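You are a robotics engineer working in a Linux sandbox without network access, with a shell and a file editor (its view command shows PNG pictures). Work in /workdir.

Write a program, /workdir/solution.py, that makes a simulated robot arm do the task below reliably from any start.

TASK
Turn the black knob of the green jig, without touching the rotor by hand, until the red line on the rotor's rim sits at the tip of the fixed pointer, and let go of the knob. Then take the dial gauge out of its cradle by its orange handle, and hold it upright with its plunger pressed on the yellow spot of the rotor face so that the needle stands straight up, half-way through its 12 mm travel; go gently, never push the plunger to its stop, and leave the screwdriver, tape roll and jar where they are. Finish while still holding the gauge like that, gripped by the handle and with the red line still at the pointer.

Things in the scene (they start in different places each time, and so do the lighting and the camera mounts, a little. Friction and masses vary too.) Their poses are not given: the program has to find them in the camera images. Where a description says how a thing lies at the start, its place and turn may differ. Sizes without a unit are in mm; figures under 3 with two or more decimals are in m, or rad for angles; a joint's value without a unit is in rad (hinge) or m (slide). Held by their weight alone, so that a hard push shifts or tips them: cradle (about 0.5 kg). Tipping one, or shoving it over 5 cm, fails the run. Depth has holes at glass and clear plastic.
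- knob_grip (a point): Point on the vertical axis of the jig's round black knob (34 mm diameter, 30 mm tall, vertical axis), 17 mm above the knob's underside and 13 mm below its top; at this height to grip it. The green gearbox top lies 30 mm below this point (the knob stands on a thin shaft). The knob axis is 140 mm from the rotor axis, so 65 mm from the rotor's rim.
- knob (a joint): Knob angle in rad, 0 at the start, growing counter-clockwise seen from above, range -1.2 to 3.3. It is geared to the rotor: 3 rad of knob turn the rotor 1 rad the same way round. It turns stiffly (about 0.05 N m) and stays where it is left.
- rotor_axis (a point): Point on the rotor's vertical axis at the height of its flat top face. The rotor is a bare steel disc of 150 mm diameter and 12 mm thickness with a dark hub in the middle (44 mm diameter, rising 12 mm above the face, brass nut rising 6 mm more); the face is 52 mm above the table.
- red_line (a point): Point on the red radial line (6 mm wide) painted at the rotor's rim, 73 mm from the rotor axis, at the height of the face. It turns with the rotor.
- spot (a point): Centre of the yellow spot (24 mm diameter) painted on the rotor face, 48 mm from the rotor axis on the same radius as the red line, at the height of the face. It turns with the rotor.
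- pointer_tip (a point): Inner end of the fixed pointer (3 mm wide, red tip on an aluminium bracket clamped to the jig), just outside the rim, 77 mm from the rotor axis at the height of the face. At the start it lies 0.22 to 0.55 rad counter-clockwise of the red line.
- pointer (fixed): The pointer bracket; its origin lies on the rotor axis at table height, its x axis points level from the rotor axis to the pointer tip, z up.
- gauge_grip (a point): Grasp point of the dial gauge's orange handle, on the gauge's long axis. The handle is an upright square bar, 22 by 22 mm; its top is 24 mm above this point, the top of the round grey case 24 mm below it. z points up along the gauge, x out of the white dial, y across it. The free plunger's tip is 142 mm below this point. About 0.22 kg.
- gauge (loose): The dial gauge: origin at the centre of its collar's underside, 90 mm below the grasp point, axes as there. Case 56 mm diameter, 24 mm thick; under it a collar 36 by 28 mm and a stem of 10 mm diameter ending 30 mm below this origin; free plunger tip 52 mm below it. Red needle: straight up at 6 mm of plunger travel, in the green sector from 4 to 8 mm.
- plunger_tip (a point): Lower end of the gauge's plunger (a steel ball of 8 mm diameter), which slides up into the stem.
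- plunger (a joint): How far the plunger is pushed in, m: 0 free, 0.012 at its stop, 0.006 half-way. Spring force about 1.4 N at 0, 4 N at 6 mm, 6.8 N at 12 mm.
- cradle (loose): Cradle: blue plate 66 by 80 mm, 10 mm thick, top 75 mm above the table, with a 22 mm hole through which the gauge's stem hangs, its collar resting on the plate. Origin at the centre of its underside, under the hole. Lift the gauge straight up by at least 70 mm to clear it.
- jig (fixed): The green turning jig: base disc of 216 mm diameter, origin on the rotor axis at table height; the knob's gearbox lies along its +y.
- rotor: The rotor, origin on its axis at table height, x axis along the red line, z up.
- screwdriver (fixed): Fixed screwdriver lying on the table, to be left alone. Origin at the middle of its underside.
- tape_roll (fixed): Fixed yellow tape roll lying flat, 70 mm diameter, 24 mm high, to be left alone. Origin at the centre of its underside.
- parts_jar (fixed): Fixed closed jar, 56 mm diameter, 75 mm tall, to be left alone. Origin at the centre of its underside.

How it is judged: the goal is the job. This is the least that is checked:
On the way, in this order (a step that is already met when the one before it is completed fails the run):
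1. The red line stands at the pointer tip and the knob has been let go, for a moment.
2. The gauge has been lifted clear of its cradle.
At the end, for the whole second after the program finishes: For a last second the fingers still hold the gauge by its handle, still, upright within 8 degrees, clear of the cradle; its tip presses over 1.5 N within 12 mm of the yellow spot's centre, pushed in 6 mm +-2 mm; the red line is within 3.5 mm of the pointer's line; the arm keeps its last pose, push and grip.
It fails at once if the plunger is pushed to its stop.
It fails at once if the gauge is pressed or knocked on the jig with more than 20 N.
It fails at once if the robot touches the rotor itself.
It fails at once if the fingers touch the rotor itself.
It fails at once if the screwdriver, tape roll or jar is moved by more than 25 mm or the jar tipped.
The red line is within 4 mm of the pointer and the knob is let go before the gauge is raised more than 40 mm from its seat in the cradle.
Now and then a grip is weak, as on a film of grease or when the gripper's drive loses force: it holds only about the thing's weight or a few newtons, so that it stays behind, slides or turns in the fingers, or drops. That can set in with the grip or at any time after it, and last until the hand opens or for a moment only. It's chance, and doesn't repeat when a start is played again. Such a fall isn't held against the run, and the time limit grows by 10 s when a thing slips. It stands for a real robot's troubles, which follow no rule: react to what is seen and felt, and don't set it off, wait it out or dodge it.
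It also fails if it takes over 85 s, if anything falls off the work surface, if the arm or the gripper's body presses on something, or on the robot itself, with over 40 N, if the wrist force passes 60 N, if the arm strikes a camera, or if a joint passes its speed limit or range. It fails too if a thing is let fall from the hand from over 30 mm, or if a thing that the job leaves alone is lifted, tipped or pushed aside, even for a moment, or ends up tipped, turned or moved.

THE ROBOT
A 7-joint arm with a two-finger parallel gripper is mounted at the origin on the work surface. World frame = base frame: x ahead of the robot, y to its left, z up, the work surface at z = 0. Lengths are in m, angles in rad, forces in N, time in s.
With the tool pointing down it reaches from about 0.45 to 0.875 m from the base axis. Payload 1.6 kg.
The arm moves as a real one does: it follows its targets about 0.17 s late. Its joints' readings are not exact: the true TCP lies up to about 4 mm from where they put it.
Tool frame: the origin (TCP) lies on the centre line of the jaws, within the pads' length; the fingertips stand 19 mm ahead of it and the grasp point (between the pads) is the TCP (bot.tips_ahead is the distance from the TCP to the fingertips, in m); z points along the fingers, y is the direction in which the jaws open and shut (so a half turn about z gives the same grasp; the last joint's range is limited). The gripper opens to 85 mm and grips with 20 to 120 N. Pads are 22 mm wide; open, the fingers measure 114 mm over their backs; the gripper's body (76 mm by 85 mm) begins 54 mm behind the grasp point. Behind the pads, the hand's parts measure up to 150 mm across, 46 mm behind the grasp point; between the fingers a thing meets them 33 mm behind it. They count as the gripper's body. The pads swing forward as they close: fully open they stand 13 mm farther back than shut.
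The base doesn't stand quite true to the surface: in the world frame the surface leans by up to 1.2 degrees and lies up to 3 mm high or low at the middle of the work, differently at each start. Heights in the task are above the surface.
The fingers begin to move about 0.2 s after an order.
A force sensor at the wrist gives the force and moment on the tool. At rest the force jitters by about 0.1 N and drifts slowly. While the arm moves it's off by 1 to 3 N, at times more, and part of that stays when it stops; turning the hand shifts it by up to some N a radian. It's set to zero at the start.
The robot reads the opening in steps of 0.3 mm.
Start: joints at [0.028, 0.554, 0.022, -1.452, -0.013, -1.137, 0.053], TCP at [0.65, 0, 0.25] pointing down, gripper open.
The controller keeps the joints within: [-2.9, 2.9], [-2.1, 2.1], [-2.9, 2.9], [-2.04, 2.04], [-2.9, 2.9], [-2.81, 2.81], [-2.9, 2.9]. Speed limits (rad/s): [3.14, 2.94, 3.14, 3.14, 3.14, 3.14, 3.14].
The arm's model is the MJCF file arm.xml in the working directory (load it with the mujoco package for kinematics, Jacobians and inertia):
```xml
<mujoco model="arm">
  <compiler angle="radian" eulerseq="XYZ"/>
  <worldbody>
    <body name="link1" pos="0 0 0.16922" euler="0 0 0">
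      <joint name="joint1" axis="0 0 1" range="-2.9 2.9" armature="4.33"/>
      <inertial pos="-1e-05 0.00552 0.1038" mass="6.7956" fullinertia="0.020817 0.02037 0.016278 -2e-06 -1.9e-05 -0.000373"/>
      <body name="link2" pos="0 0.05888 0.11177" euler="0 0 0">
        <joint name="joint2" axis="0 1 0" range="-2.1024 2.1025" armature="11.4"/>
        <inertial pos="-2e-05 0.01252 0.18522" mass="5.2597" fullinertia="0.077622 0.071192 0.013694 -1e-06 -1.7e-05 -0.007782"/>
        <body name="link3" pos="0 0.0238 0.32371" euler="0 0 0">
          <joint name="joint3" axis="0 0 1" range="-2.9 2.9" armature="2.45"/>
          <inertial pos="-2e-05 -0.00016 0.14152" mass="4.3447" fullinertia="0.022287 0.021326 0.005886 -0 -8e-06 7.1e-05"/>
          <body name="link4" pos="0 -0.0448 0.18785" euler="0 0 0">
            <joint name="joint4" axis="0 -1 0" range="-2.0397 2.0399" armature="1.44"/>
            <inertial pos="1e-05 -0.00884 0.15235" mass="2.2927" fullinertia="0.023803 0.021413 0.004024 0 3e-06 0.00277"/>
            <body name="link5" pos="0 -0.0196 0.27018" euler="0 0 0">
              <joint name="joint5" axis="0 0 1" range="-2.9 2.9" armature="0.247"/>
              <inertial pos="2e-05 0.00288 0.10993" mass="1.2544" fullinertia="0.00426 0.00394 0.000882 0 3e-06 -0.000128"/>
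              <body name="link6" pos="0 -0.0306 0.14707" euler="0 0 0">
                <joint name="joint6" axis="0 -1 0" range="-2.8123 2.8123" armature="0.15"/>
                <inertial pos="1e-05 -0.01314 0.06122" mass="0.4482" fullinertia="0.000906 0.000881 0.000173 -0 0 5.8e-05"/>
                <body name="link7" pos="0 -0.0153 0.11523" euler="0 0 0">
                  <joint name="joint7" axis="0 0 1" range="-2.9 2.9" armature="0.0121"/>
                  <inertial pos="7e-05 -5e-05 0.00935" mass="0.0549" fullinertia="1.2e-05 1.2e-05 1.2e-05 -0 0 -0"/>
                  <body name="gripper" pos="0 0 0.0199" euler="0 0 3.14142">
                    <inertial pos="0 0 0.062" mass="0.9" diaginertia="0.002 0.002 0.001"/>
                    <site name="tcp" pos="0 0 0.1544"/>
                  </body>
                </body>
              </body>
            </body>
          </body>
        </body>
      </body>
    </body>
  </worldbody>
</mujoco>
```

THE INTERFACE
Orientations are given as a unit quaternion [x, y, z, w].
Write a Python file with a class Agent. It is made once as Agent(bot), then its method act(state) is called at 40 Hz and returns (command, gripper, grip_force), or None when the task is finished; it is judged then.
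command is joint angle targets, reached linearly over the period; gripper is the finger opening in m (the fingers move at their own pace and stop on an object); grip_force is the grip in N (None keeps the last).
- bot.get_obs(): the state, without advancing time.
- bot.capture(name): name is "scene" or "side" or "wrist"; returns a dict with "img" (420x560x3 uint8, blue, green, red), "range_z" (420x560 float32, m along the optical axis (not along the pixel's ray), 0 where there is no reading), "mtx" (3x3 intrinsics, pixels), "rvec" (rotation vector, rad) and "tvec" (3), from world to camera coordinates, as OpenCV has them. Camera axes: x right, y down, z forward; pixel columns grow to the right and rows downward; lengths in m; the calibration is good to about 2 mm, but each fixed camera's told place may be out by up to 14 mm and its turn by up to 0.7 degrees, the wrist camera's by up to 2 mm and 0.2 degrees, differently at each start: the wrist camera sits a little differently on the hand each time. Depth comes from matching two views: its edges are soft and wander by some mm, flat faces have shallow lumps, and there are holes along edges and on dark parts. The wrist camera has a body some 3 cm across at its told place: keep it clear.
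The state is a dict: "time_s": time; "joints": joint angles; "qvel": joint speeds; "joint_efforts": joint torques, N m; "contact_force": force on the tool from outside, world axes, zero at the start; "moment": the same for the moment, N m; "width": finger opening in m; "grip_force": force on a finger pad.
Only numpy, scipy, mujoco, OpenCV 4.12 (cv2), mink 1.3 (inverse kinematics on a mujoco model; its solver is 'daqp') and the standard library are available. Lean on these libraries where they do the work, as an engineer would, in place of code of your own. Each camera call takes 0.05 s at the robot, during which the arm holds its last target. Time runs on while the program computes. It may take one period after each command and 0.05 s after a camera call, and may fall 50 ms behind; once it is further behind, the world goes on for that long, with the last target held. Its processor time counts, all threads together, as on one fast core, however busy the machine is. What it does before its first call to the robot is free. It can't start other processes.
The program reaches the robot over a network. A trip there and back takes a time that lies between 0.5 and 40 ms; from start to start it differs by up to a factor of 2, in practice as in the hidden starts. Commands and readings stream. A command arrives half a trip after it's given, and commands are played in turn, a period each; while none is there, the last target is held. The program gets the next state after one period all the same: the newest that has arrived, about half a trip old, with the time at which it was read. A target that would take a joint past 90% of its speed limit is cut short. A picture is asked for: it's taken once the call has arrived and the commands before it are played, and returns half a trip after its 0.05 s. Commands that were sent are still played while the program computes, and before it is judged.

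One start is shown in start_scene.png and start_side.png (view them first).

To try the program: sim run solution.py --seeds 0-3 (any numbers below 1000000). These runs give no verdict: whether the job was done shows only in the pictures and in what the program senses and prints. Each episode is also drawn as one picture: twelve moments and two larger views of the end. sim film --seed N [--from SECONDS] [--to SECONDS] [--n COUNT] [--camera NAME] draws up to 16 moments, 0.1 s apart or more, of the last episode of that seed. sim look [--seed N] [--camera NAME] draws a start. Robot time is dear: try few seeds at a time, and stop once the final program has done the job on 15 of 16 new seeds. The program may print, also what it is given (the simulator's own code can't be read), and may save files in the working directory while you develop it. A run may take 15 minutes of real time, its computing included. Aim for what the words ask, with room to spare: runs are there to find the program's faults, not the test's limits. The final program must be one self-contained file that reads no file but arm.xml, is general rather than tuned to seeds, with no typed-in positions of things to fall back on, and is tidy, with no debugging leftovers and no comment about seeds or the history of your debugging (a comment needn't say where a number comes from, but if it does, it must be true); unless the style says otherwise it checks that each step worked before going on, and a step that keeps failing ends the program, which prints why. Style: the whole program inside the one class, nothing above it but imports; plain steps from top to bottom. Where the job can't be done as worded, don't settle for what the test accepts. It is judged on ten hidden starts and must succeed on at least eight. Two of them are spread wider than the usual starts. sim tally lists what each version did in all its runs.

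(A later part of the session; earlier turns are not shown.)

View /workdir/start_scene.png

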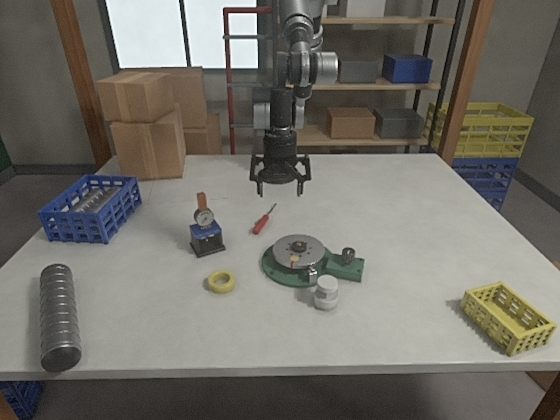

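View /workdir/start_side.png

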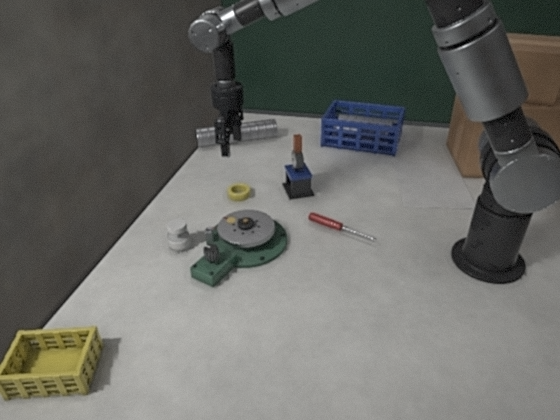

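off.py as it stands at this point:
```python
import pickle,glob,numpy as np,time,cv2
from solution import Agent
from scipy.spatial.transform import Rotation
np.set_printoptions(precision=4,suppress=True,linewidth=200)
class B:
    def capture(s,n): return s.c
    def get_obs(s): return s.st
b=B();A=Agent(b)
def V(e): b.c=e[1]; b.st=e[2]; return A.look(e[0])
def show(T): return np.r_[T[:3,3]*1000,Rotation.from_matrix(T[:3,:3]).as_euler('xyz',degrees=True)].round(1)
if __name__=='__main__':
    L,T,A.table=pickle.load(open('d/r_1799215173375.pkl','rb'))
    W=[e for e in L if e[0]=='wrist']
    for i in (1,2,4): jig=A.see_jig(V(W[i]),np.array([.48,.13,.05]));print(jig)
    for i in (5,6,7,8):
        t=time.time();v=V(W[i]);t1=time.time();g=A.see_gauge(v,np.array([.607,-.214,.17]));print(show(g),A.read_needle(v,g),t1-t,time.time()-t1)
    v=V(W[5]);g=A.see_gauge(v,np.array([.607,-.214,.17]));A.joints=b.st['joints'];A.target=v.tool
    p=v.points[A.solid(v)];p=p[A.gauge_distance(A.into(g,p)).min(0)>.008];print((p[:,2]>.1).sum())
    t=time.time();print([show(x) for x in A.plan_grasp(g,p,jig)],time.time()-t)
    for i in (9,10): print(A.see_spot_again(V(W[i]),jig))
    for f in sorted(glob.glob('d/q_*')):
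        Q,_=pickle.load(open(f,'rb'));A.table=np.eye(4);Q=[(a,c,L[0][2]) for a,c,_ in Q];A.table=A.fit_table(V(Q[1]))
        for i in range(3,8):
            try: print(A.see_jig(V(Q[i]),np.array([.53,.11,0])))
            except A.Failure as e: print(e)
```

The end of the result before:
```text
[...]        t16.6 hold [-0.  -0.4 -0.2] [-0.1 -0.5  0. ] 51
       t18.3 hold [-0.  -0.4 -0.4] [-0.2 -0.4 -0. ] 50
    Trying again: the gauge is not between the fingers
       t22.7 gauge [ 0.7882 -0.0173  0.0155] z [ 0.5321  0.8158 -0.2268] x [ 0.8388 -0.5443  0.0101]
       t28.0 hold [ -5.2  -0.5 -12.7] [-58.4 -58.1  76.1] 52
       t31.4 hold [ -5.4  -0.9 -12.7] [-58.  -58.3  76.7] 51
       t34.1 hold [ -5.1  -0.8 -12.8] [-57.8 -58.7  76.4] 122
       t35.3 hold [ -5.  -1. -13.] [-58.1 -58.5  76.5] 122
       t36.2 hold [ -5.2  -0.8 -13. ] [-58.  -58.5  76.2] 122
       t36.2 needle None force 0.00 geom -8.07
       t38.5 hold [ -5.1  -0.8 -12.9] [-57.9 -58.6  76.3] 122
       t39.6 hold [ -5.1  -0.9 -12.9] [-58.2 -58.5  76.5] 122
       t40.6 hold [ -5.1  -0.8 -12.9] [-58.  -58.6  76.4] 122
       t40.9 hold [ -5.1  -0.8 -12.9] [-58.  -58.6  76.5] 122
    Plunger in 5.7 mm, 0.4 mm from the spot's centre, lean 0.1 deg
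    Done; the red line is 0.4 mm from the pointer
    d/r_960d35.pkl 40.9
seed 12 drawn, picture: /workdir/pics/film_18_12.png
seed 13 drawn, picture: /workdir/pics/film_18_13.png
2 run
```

```bash
cd /workdir; python -c "
import cv2,numpy as np
cv2.imwrite('d/m.png',np.vstack([cv2.imread(f'pics/film_18_{i}.png')[675:] for i in (12,13)]))
from off import *
for f in ('646594','960d35'):
    L,T,A.table=pickle.load(open(f'd/r_{f}.pkl','rb'));v=V(L[4]);j=A.see_jig(v,v.tool[:3,3]);v=V(L[-1]);g=A.see_gauge(v,v.tool[:3,3]);print('geom',A.see_rotor(v,j.axis)[2]-A.tip(g)[2])
"; cat solution.py
```

View /workdir/d/m.png

```text
geom 0.0066210737020025445
geom 0.005959197634569577
from itertools import product
from types import SimpleNamespace

import cv2
import mink
import mujoco
import numpy as np
from scipy.optimize import least_squares
from scipy.spatial import ConvexHull
from scipy.spatial.transform import Rotation


class Agent:
    """Turns the rotor's red line to the pointer, then holds the dial gauge on the yellow spot.

    The steps are generators that yield one command per period. Poses are 4x4 matrices in
    the table's frame (the world frame, levelled to the surface). The gauge's frame is that
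    of its grasp point.
    """

    PERIOD = 0.025
    DOWN = np.diag([1.0, -1.0, -1.0, 1.0])
    TRAVEL_HEIGHT = 0.26

    FACE_HEIGHT = 0.052
    ROTOR_RADIUS = 0.075
    SPOT_DISTANCE = 0.048
    KNOB_DISTANCE = 0.140
    KNOB_RADIUS = 0.017
    KNOB_TOP = 0.077
    GEARBOX_TOP = 0.034
    GEAR_RATIO = 3.0

    HANDLE_WIDTH = 0.022
    HANDLE_CORNERS = np.array(list(product((-0.011, 0.011), (-0.011, 0.011), (-0.026, 0.024))))
    GRIP_FORCE = 50.0
    FULL_FORCE = 120.0
    GAUGE_LENGTH = 0.142  # from the grasp point to the free plunger's tip
    HALF_TRAVEL = 0.006
    NEEDLE_RATE = np.radians(25.0) / 0.001
    SPRING_PRELOAD = 1.4
    SPRING_RATE = 450.0

    # Boxes (centre, half size) in the tool frame: half-open fingers, their links, body, camera.
    HAND = np.array([[[0, 0, 0], [0.012, 0.040, 0.019]],
                     [[0, 0, -0.048], [0.020, 0.070, 0.029]],
                     [[0, 0, -0.154], [0.040, 0.045, 0.100]],
                     [[0.073, 0, -0.123], [0.025, 0.025, 0.025]]])

    class Failure(Exception):
        """A step cannot be done; the message says why."""

    class Slip(Failure):
        """The gauge is not in the hand and has to be taken again."""

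    def __init__(self, bot):
        cv2.setNumThreads(1)
        self.bot = bot
        self.model = mujoco.MjModel.from_xml_path("arm.xml")
        self.arm = mink.Configuration(self.model)
        self.reach = mink.FrameTask("tcp", "site", position_cost=1.0, orientation_cost=0.1)
        self.posture = mink.PostureTask(self.model, [0, 0, 5e-3, 0, 1e-3, 0, 0], gain=0.02)
        self.posture.set_target(np.zeros(7))
        self.limits = [mink.ConfigurationLimit(self.model, min_distance_from_limits=0.015)]
        lies = [(yaw, lean, roll) for lean in range(0, 121, 15) for roll in range(0, 180, 30 if lean else 10)
                for yaw in np.linspace(0, 360, 1 + int(24 * np.sin(np.radians(lean))), endpoint=False)]
        self.lies = np.array([self.displaced(np.eye(4), np.zeros(3), turn)
                              for turn in Rotation.from_euler("ZYZ", lies, degrees=True).as_rotvec()])
        self.table = np.eye(4)
        self.opening, self.squeeze = 0.085, 40.0
        self.state = self.joints = self.target = None
        self.hold = None  # the gauge's pose in the tool frame
        self.steps = self.run()

    def act(self, state):
        self.state = state
        try:
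            return next(self.steps, None)
        except self.Failure as why:
            print(f"Stopped: {why}")
            return None

    # ---- The job ----

    def run(self):
        self.joints = np.array(self.state["joints"])
        self.table = self.fit_table(self.look("wrist"))
        self.target = self.tool_pose(self.joints)

        axis, yaw = yield from self.find_jig()
        jig = yield from self.align_line(axis, yaw)
        for _ in range(5):
            try:
                gauge, obstacles = yield from self.find_gauge(jig)
                yield from self.grasp_gauge(gauge, obstacles, jig)
                yield from self.lift_gauge(gauge)
                view = yield from self.press_gauge(jig)
                self.check_line(view, jig)
                return
            except self.Slip as why:
                print(f"Trying again: {why}")
                yield from self.release(0.05)
        raise self.Failure("the gauge keeps slipping from the hand")

    def find_jig(self):
        """The centre of the rotor's face and the jig's yaw."""
        green = []
        for camera in ("scene", "side"):
            view = self.look_levelled(camera)
            low = self.in_work_area(view.points) & (np.abs(view.points[..., 2] - 0.022) < 0.018)
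            green.extend(view.points[low & self.coloured(view, 50, 95, 25)])
        if len(green) < 50:
            raise self.Failure("cannot see the jig")
        place = np.median(green, axis=0)
        view = yield from self.look_from(self.viewpoint(place, 0.24, 0.045))
        axis = self.see_rotor(view, place)
        return axis, self.see_gearbox(view, axis) - np.pi / 2

    def survey_jig(self, axis, yaw):
        """Looks closely at the jig, from other angles if something is hidden or lost in glare."""
        twist = np.clip((yaw - self.bearing(axis) + np.pi) % (2 * np.pi) - np.pi, -2.0, 2.0)
        for height, setback, extra in ((0.14, 0.045, 0.0), (0.16, 0.03, 0.5), (0.18, 0.07, -0.3)):
            view = yield from self.look_from(self.viewpoint(axis, height, setback, twist + extra))
            try:
                return self.see_jig(view, axis)
            except self.Failure as why:
                print(f"Looking again: {why}")
        raise self.Failure("cannot make out the jig")

    def align_line(self, axis, yaw):
        """Turns the knob until, with the knob let go, the line is seen at the pointer."""
        for turns in range(6):
            jig = yield from self.survey_jig(axis, yaw)
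            miss = abs(jig.gap) * self.ROTOR_RADIUS
            print(f"The red line is {miss * 1000:.1f} mm from the pointer")
            if miss < (0.0012 if turns < 3 else 0.002):
                return jig
            if turns < 5:
                yield from self.turn_knob(jig.knob, self.GEAR_RATIO * jig.gap)
        raise self.Failure("the red line does not come to the pointer")

    def turn_knob(self, top, angle):
        yaw = self.bearing(top) - angle / 2
        self.opening = 0.06
        yield from self.move(self.pose(top + [0, 0, 0.05], yaw) @ self.DOWN)
        yield from self.settle()
        top = self.see_knob(self.look("wrist"), top)
        arrived = yield from self.approach(self.pose(top - [0, 0, 0.011], yaw) @ self.DOWN, 0.06, 10.0)
        if arrived:
            unloaded = self.force()
            yield from self.grip(30.0)
            if abs(self.state["width"] - 2 * self.KNOB_RADIUS) < 0.005:
                for share in self.ramp(max(abs(angle) / 0.9, 0.5)):
                    self.target = self.pose(self.target[:3, 3], yaw + share * angle) @ self.DOWN
                    self.give_way(unloaded)
                    yield self.command()
                yield from self.settle()
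            yield from self.release(0.06)
        yield from self.move(self.raised(self.target, top[2] + 0.05), 0.12)

    def find_gauge(self, jig):
        """The gauge's pose, however it stands or lies, and the points of the things around it."""
        yield from self.move(self.raised(self.target, self.TRAVEL_HEIGHT))
        yield from self.settle()
        place = self.find_handle()
        if place[2] < 0.14:
            yield from self.move(self.viewpoint(place, self.TRAVEL_HEIGHT))
        view = yield from self.look_from(self.viewpoint(place, max(place[2] + 0.095, 0.14)))
        gauge = self.see_gauge(view, place)
        if self.lean(gauge) < 0.06:
            gauge = self.pose(gauge[:3, 3], self.bearing(gauge[:, 0]))
        points = np.vstack([self.standing_points(view), jig.points])
        return gauge, points[self.gauge_distance(self.into(gauge, points)).min(axis=0) > 0.008]

    def grasp_gauge(self, gauge, obstacles, jig):
        above, before, grasp = self.plan_grasp(gauge, obstacles, jig)
        self.opening = 0.05
        yield from self.move(above)
        yield from self.move(before)
        if not (yield from self.approach(grasp, 0.05, 8.0)):
            raise self.Slip("the hand met something on its way to the handle")
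        yield from self.grip(self.GRIP_FORCE)
        self.hold = np.linalg.inv(grasp) @ gauge
        self.see_held_gauge(play=0.008)

    def lift_gauge(self, seat):
        """Lifts the gauge straight up; puts it back if the grip turns out weak."""
        yield from self.move(self.raised(self.target, self.TRAVEL_HEIGHT), 0.08, until=self.grip_fails)
        yield from self.settle(self.gauge_lost)
        _, gauge = self.see_held_gauge()
        if self.grip_fails():
            yield from self.put_back(gauge, seat)
            raise self.Slip("the grip on the gauge was weak")

    def put_back(self, gauge, seat):
        x, y, _ = self.tip(seat) - self.tip(gauge)
        if np.hypot(x, y) > 0.004 and self.lean(seat) < 0.1:
            yield from self.move(self.pose([x, y, 0]) @ self.target, 0.05)
        rise = min(gauge[2, 3] - seat[2, 3], self.tip(gauge)[2] - self.tip(seat)[2]) - 0.001
        if rise > 0:
            yield from self.approach(self.pose([0, 0, -rise]) @ self.target, 0.06, 5.0)

    def press_gauge(self, jig):
        """Carries the gauge to the spot and presses it half-way in; returns the last picture."""
        yaw = self.plan_press(self.hold, jig, [])
        if yaw is None:
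            raise self.Failure("cannot reach the spot with the gauge as it is held")
        for _ in range(3):
            _, gauge, spot = yield from self.hover(jig, jig.spot, yaw, 0.045)
            view, gauge, spot = yield from self.hover(jig, spot, self.bearing(gauge[:, 0]), 0.008)
            view, gauge, travel = yield from self.push_plunger(view, gauge, spot)
            miss, lean = self.spread(self.tip(gauge), spot), np.degrees(self.lean(gauge))
            print(f"Plunger in {travel * 1000:.1f} mm, {miss * 1000:.1f} mm from the spot's centre, lean {lean:.1f} deg")
            if miss < 0.008 and lean < 5.0:
                return view
            yaw = self.bearing(gauge[:, 0])
        raise self.Failure("the gauge does not stay upright on the spot")

    def hover(self, jig, spot, yaw, clearance):
        """Brings the upright gauge over the spot, until its tip is seen at the given clearance."""
        for _ in range(4):
            goal = self.over_spot(self.hold, spot, yaw, clearance)
            speed = 0.2 if self.spread(goal[:3, 3], self.target[:3, 3]) > 0.05 else 0.05
            loaded = self.force()[2]
            yield from self.move(goal, speed, until=lambda: self.gauge_lost(loaded))
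            yield from self.settle(self.gauge_lost)
            view, gauge = self.see_held_gauge()
            spot, yaw = self.see_spot_again(view, jig), self.bearing(gauge[:, 0])
            miss = self.tip(gauge) - spot - [0, 0, clearance]
            if np.hypot(*miss[:2]) < max(0.005, clearance / 2) and abs(miss[2]) < clearance / 2:
                return view, gauge, spot
        raise self.Failure("the gauge does not come to rest over the spot")

    def push_plunger(self, view, gauge, spot):
        """Lowers the hovering gauge until it stays at half travel.

        The needle tells the travel if it reads zero before contact and roughly agrees
        with the spring's force afterwards; otherwise that force does.
        """
        zero = self.read_needle(view, gauge)
        dial_in_sight = zero is not None and abs(zero) < 0.001
        unloaded = yield from self.weigh()
        step = self.tip(gauge)[2] - spot[2] + self.HALF_TRAVEL - 0.002
        push, steady = 0.0, 0
        for _ in range(12):
            if not steady:
                yield from self.approach(self.pose([0, 0, -step]) @ self.target, 0.008, max(5.0 - push, 1.0))
            push = (yield from self.weigh()) - unloaded
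            view, gauge = self.see_held_gauge()
            by_force = max((push - self.SPRING_PRELOAD) / self.SPRING_RATE, 0.0)
            by_needle = self.read_needle(view, gauge) if dial_in_sight else None
            travel = by_needle if by_needle is not None and abs(by_needle - by_force) < 0.004 else by_force
            step = np.clip(self.HALF_TRAVEL - travel, -0.003, 0.003)
            steady = steady + 1 if abs(step) < (0.0007 if steady else 0.0004) else 0
            if steady == 2:
                return view, gauge, travel
        raise self.Failure("the plunger does not stay at half its travel")

    def check_line(self, view, jig):
        spot = self.see_spot_again(view, jig)
        try:
            miss = abs(self.see_gap(view, jig.axis + spot - jig.spot, spot)) * self.ROTOR_RADIUS
        except self.Failure:
            print("Done; the gauge hides the red line, which was last seen at the pointer")
            return
        if miss > 0.003:
            raise self.Failure(f"the red line has moved {miss * 1000:.1f} mm from the pointer")
        print(f"Done; the red line is {miss * 1000:.1f} mm from the pointer")

    # ---- Holding the gauge ----

    def grip_fails(self):
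        return self.gauge_lost() or self.squeeze > self.GRIP_FORCE

    def gauge_lost(self, loaded=np.inf):
        """Whether the fingers' opening shows that the handle is gone.

        Squeezes harder if their force sags, or if the wrist's upward force rises above
        `loaded`, as it does when the gauge's weight comes off.
        """
        if self.state["grip_force"] < 0.75 * self.GRIP_FORCE or self.force()[2] > loaded + 1.3:
            self.squeeze = self.FULL_FORCE
        return abs(self.state["width"] - self.HANDLE_WIDTH) > 0.006

    def see_held_gauge(self, play=0.0025):
        """A wrist picture and the gauge's pose in it. Squeezes harder if it has slid beyond the play."""
        if self.gauge_lost():
            raise self.Slip("the gauge is not between the fingers")
        view = self.look("wrist")
        gauge = self.see_gauge(view, view.tool[:3, 3], view.tool @ self.hold)
        hold = np.linalg.inv(view.tool) @ gauge
        if np.linalg.norm(hold[:3, 3] - self.hold[:3, 3]) > play:
            self.squeeze = self.FULL_FORCE
        self.hold = hold
        return view, gauge

    def weigh(self):
        readings = []
        for _ in range(8):
            yield self.command()
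            readings.append(self.force()[2])
        return np.mean(readings)

    # ---- Planning ----

    def plan_grasp(self, gauge, obstacles, jig):
        """The way to the least slanted grasp of the handle that is free and within reach."""
        choices = []
        for quarter, slant, offset in product(range(4), np.radians(range(-90, 91, 15)), (0, 0.006, 0.01, 0.013, 0.016)):
            in_line = self.displaced(self.DOWN, [np.sign(slant) * offset, 0, 0], [0, slant, 0])
            grasp = gauge @ self.pose([0, 0, 0], quarter * np.pi / 2) @ in_line
            lean = self.lean(grasp @ self.DOWN)
            if lean < 0.9 and (slant or not offset):
                cost = max(abs(slant), lean) + 20 * offset + (0, 0.4, 0.1, 0.4)[quarter] + 0.4 * (slant < 0)
                choices.append((cost, grasp))
        for _, grasp in sorted(choices, key=lambda choice: choice[0]):
            before = grasp @ self.pose([0, 0, -0.055])
< truncated lines 320-464 >
...oints=place[:3, 3] + rays * depth[..., None])

    def look_levelled(self, camera):
        """A fixed camera's view, its points measured from the surface as that camera sees it."""
        view = self.look(camera)
        view.points = self.into(self.fit_table(view), view.points)
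        return view

    def fit_table(self, view):
        """The pose of the surface as this picture has it."""
        points = view.points[::4, ::4]
        points = points[self.in_work_area(points) & (np.abs(points[..., 2]) < 0.07)]
        terms = np.c_[points[:, :2], np.ones(len(points))]
        plane = np.array([0.0, 0.0, np.median(points[:, 2])])
        for band in (0.02, 0.01, 0.005, 0.003, 0.003):
            on = np.abs(terms @ plane - points[:, 2]) < band
            plane = np.linalg.lstsq(terms[on], points[on, 2], rcond=None)[0]
        return self.displaced(np.eye(4), [0, 0, plane[2]], [plane[1], -plane[0], 0])

    def find_handle(self):
        """The place of the largest orange patch that any camera sees."""
        best, place = 2e-4, None
        for view in (self.look_levelled("scene"), self.look_levelled("side"), self.look("wrist")):
            mask = self.orange(view) & self.in_work_area(view.points) & (np.abs(view.points[..., 2] - 0.1) < 0.1)
            if mask.any():
                patch = self.largest(mask, 1, "the gauge's handle")
                area = np.sum((view.depth[patch] / view.lens[0, 0]) ** 2)
                if area > best:
                    best, place = area, np.median(view.points[patch], axis=0)
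        if place is None:
            raise self.Failure("cannot see the gauge's handle")
        return place

    def see_rotor(self, view, place):
        """The centre of the rotor's face."""
        height = view.points[..., 2]
        near = self.spread(view.points, place) < 0.17
        level = np.median(height[self.largest(near & (np.abs(height - self.FACE_HEIGHT) < 0.006), 1500, "the rotor")])
        face = self.largest(near & (np.abs(height - level) < 0.0025), 1500, "the rotor")
        return np.append(self.fit_circle(self.at_height(view, level), face, self.ROTOR_RADIUS, place), level)

    def see_jig(self, view, place):
        """The rotor's axis, the spot, the knob's top, the angle from line to pointer and the jig's points."""
        axis = self.see_rotor(view, place)
        flat = self.at_height(view, axis[2])
        yellow = self.coloured(view, 12, 38, 45) & (np.abs(self.spread(flat, axis) - self.SPOT_DISTANCE) < 0.015)
        spot = flat[self.largest(yellow, 100, "the yellow spot")].mean(axis=0)
        knob = self.see_knob(view, axis + self.KNOB_DISTANCE * self.heading(self.see_gearbox(view, axis)))
        if max(abs(self.spread(spot, axis) - self.SPOT_DISTANCE), abs(self.spread(knob, axis) - self.KNOB_DISTANCE)) > 0.006:
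            raise self.Failure("the spot and the knob are not at their distances from the rotor's axis")
        points = self.standing_points(view)
        return SimpleNamespace(axis=axis, spot=spot, knob=knob, gap=self.see_gap(view, axis, spot),
                               points=points[self.spread(points, axis) < 0.16])

    def see_gap(self, view, axis, spot):
        """The angle from the red line to the pointer, counter-clockwise."""
        along, across, _ = np.moveaxis(self.into(self.pose(axis, self.bearing(spot - axis)), self.at_height(view, axis[2])), -1, 0)
        radius, angle = np.hypot(along, across), np.arctan2(across, along)
        free = ~(view.points[..., 2] > axis[2] + 0.02) & (view.value > 25)
        line = self.reddest(view, free & (np.abs(along - 0.069) < 0.005) & (np.abs(across) < 0.007), "the red line")
        pointer = self.reddest(view, free & (np.abs(radius - 0.0825) < 0.0045) & (np.abs(angle - 0.5) < 0.9), "the pointer")
        return angle[pointer].mean() - angle[line].mean()

    def see_gearbox(self, view, axis):
        """The bearing of the knob's gearbox from the rotor's axis."""
        green = self.coloured(view, 45, 100, 15) & (self.spread(view.points, axis) < 0.2)
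        top = self.largest(green & (np.abs(view.points[..., 2] - self.GEARBOX_TOP) < 0.004), 100, "the gearbox")
        return self.bearing(view.points[top].mean(axis=0) - axis)

    def see_spot_again(self, view, jig):
        """The spot, which the gauge hides, placed by the rotor's rim if enough of that is in sight."""
        try:
            shift = self.see_rotor(view, jig.axis) - jig.axis
        except self.Failure:
            return jig.spot
        return jig.spot + shift if np.linalg.norm(shift) < 0.01 else jig.spot

    def see_knob(self, view, place):
        """The centre of the knob's top."""
        height = view.points[..., 2]
        near = self.spread(view.points, place) < 0.04
        level = np.median(height[self.largest(near & (np.abs(height - self.KNOB_TOP) < 0.004), 100, "the knob")])
        top = self.largest(near & (np.abs(height - level) < 0.002), 100, "the knob")
        return np.append(self.fit_circle(self.at_height(view, level), top, self.KNOB_RADIUS, place), level)

    def see_gauge(self, view, place, expected=None):
        """Fits the gauge's shape to what is seen around its handle. Its x axis is put toward the camera.

        The fit starts from every way the gauge can lie or, given the pose expected in
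        the hand, from the ways it can slide and swivel between the pads.
        """
        orange = self.orange(view) & (np.linalg.norm(view.points - place, axis=2) < 0.07)
        handle = view.points[orange & self.smooth(view)]
        if len(handle) < 60:
            raise self.Failure("cannot see the gauge's handle from close by")
        middle = np.median(handle, axis=0)
        grey = self.solid(view) & (view.saturation < 70) & (view.points[..., 2] > 0.005)
        body = view.points[grey & (np.linalg.norm(view.points - middle, axis=2) < 0.1)]
        handle, body = handle[::1 + len(handle) // 300], body[::1 + len(body) // 600]
        patches = cv2.connectedComponents(self.orange(view).astype(np.uint8))[1]
        rim = view.rays[self.outline(patches == np.bincount(patches[orange]).argmax())] @ view.camera[:3, :3]

        def misfit(change, guess):
            gauge = self.displaced(guess, change[:3], change[3:])
            corners = self.into(view.camera, self.HANDLE_CORNERS @ gauge[:3, :3].T + gauge[:3, 3])
            sides = ConvexHull(corners[:, :2] / corners[:, 2:]).equations
            overhang = np.maximum((rim @ sides.T).max(axis=1) * corners[:, 2].mean() + 0.0005, 0)
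            return np.r_[self.gauge_distance(self.into(gauge, handle))[0],
                         self.gauge_distance(self.into(gauge, body))[1:].min(axis=0), overhang]

        sight = (middle - view.camera[:3, 3]) / np.linalg.norm(middle - view.camera[:3, 3])
        if expected is None:
            guesses, axes = self.lies.copy(), self.lies[:, :3, 2]
            guesses[:, :3, 3] = middle + 0.011 * (sight + (axes @ sight)[:, None] ** 3 * axes)
        else:
            guesses = np.array([self.displaced(expected, np.zeros(3), swivel * view.tool[:3, 1]) @ self.pose([0, 0, -slide])
                                for swivel in np.linspace(-1, 1, 9) for slide in (0, 0.01, 0.02, 0.03)])
        origins, turns = guesses[:, None, :3, 3], guesses[:, :3, :3]
        distances = np.c_[self.gauge_distance((handle[::6] - origins) @ turns)[0],
                          self.gauge_distance((body[::6] - origins) @ turns)[1:].min(axis=0)]
        guesses = guesses[np.minimum(np.abs(distances), 0.01).sum(axis=1).argsort()]
        fits = []
        for gauge in guesses[:4] if expected is None else (guesses[0], expected):
            for scale in (0.003, 0.0015):
                fit = least_squares(misfit, np.zeros(6), args=(gauge,), loss="arctan", f_scale=scale,
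                                    x_scale=[0.005] * 3 + [0.1] * 3, max_nfev=12)
                gauge = self.displaced(gauge, fit.x[:3], fit.x[3:])
            fits.append((fit.cost, gauge))
        gauge = min(fits, key=lambda fit: fit[0])[1]
        return gauge if gauge[:3, 0] @ sight < 0 else gauge @ self.pose([0, 0, 0], np.pi)

    def read_needle(self, view, gauge):
        """The plunger's travel by the needle, or None if the needle is out of sight."""
        right, up = np.meshgrid(*[np.linspace(-0.024, 0.024, 97)] * 2)
        dial = np.dstack([np.full_like(up, 0.014), right, up - 0.052]) @ gauge[:3, :3].T + gauge[:3, 3]
        pixels = self.into(view.camera, dial) @ view.lens.T
        pixels = (pixels[..., :2] / pixels[..., 2:]).astype(np.float32)
        redness = cv2.remap(self.redness(view), pixels, None, cv2.INTER_LINEAR)
        inside = np.hypot(right, up) < 0.023
        redness = (redness - np.median(redness[inside])) * inside
        needle = redness > max(0.4 * redness.max(), 0.06)
        if not 30 < needle.sum() < 1000:
            return None
        points = np.c_[right[needle], up[needle]]
        direction = np.linalg.eigh(np.cov(points.T, aweights=redness[needle]))[1][:, 1]
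        direction *= np.sign(direction @ points.mean(axis=0))
        return self.HALF_TRAVEL + np.arctan2(*direction) / self.NEEDLE_RATE

    @staticmethod
    def gauge_distance(points):
        """Signed distances of points in the gauge's frame from its handle, case, collar and stem."""
        def shape(*excess):
            return np.linalg.norm(np.maximum(excess, 0), axis=0) + np.minimum(np.max(excess, axis=0), 0)

        x, y, z = np.moveaxis(points, -1, 0)
        return np.array([shape(abs(x) - 0.011, abs(y) - 0.011, abs(z + 0.003) - 0.027),
                         shape(abs(x) - 0.0125, np.hypot(y, z + 0.052) - 0.028),
                         shape(abs(x) - 0.014, abs(y) - 0.018, abs(z + 0.084) - 0.006),
                         shape(np.hypot(x, y) - 0.005, abs(z + 0.115) - 0.027)])

    def fit_circle(self, flat, mask, radius, guess):
        """The centre of the circle of known radius that follows the mask's outline."""
        edge = flat[self.outline(mask)][:, :2]

        def refine(centre, scale):
            return least_squares(lambda c: np.linalg.norm(edge - c, axis=1) - radius, centre, loss="cauchy", f_scale=scale)

        fits = [refine(refine(start, 0.004).x, 0.0015) for start in (edge.mean(axis=0), guess[:2])]
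        return min(fits, key=lambda fit: fit.cost).x

    def reddest(self, view, zone, name):
        """The patch that stands out as red within a zone."""
        redness = self.redness(view) * zone
        return self.largest(redness > max(0.5 * redness.max(), 0.08), 4, name)

    @staticmethod
    def redness(view):
        blue, green, red = cv2.split(cv2.GaussianBlur(view.image.astype(np.float32), (3, 3), 0.6))
        return (red - green - np.abs(green - blue)) / (red + 20)

    def orange(self, view):
        return self.coloured(view, 5, 15, 78)

    def standing_points(self, view):
        """A thinned cloud of whatever stands on the table."""
        return view.points[::2, ::2][(self.solid(view) & (view.points[..., 2] > 0.005))[::2, ::2]]

    def solid(self, view):
        """Pixels with trustworthy depth that do not show the hand."""
        x, _, z = np.moveaxis(self.into(view.tool, view.points), -1, 0)
        return self.smooth(view) & ((z > 0.023) | ((z > -0.02) & (np.abs(x) > 0.022)))

    @staticmethod
    def smooth(view):
        """Pixels away from the steps in depth, where the readings smear."""
        depth = cv2.medianBlur(np.nan_to_num(view.depth).astype(np.float32), 3)
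        return cv2.morphologyEx(depth, cv2.MORPH_GRADIENT, np.ones((3, 3))) < 0.035 * view.depth

    @staticmethod
    def outline(mask):
        """Rows and columns of the pixels on a patch's outer edge."""
        contour = max(cv2.findContours(mask.astype(np.uint8), cv2.RETR_EXTERNAL, cv2.CHAIN_APPROX_NONE)[0], key=len)
        return contour[:, 0, 1], contour[:, 0, 0]

    def largest(self, mask, least, name):
        """The mask's largest connected patch, which must have at least so many pixels."""
        count, labels, stats, _ = cv2.connectedComponentsWithStats(mask.astype(np.uint8))
        areas = stats[1:, cv2.CC_STAT_AREA]
        if count < 2 or areas.max() < least:
            raise self.Failure(f"cannot see {name}")
        return labels == 1 + areas.argmax()

    @staticmethod
    def coloured(view, first_hue, last_hue, saturation):
        in_range = (view.hue.astype(int) - first_hue) % 180 <= (last_hue - first_hue) % 180
        return in_range & (view.saturation > saturation) & (view.value > 25)

    @staticmethod
    def at_height(view, height):
        """Where each pixel's ray meets a level plane."""
        eye = view.camera[:3, 3]
        return eye + view.rays * (height - eye[2]) / view.rays[..., 2:]

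    @staticmethod
    def in_work_area(points):
        distance = np.hypot(points[..., 0], points[..., 1])
        return (distance > 0.35) & (distance < 0.95) & (np.abs(points[..., 1]) < points[..., 0])

    # ---- Geometry ----

    def ramp(self, seconds):
        """A minimum-jerk rise from 0 to 1, one value per period."""
        time = np.linspace(0, 1, int(np.ceil(seconds / self.PERIOD)) + 1)[1:]
        return time ** 3 * (10 - 15 * time + 6 * time ** 2)

    def pose(self, position, yaw=0.0):
        return self.displaced(np.eye(4), position, [0, 0, yaw])

    def part_way(self, start, goal, share):
        """A pose between two others, on a path that curves round the robot's base."""
        shift, turn = self.difference(start, goal)
        pose = self.displaced(start, share * shift, share * turn)
        distance = (1 - share) * np.hypot(*start[:2, 3]) + share * np.hypot(*goal[:2, 3])
        pose[:2, 3] *= distance / np.hypot(*pose[:2, 3])
        return pose

    def tip(self, gauge):
        return gauge[:3, 3] - self.GAUGE_LENGTH * gauge[:3, 2]

    @staticmethod
    def lean(pose):
        return np.arccos(np.clip(pose[2, 2], -1.0, 1.0))

    def raised(self, pose, height):
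        return self.pose([0, 0, height - pose[2, 3]]) @ pose

    @staticmethod
    def displaced(pose, shift, turn):
        """The pose shifted, and turned about its own origin by a rotation vector."""
        result = pose.copy()
        result[:3, :3] = Rotation.from_rotvec(turn).as_matrix() @ pose[:3, :3]
        result[:3, 3] += shift
        return result

    @staticmethod
    def difference(start, goal):
        return goal[:3, 3] - start[:3, 3], Rotation.from_matrix(goal[:3, :3] @ start[:3, :3].T).as_rotvec()

    @staticmethod
    def into(frame, points):
        return (points - frame[:3, 3]) @ frame[:3, :3]

    @staticmethod
    def spread(points, centre):
        """Level distance of points from a centre."""
        return np.hypot(points[..., 0] - centre[0], points[..., 1] - centre[1])

    @staticmethod
    def bearing(vector):
        return np.arctan2(vector[1], vector[0])

    @staticmethod
    def heading(yaw):
        return np.array([np.cos(yaw), np.sin(yaw), 0.0])
```

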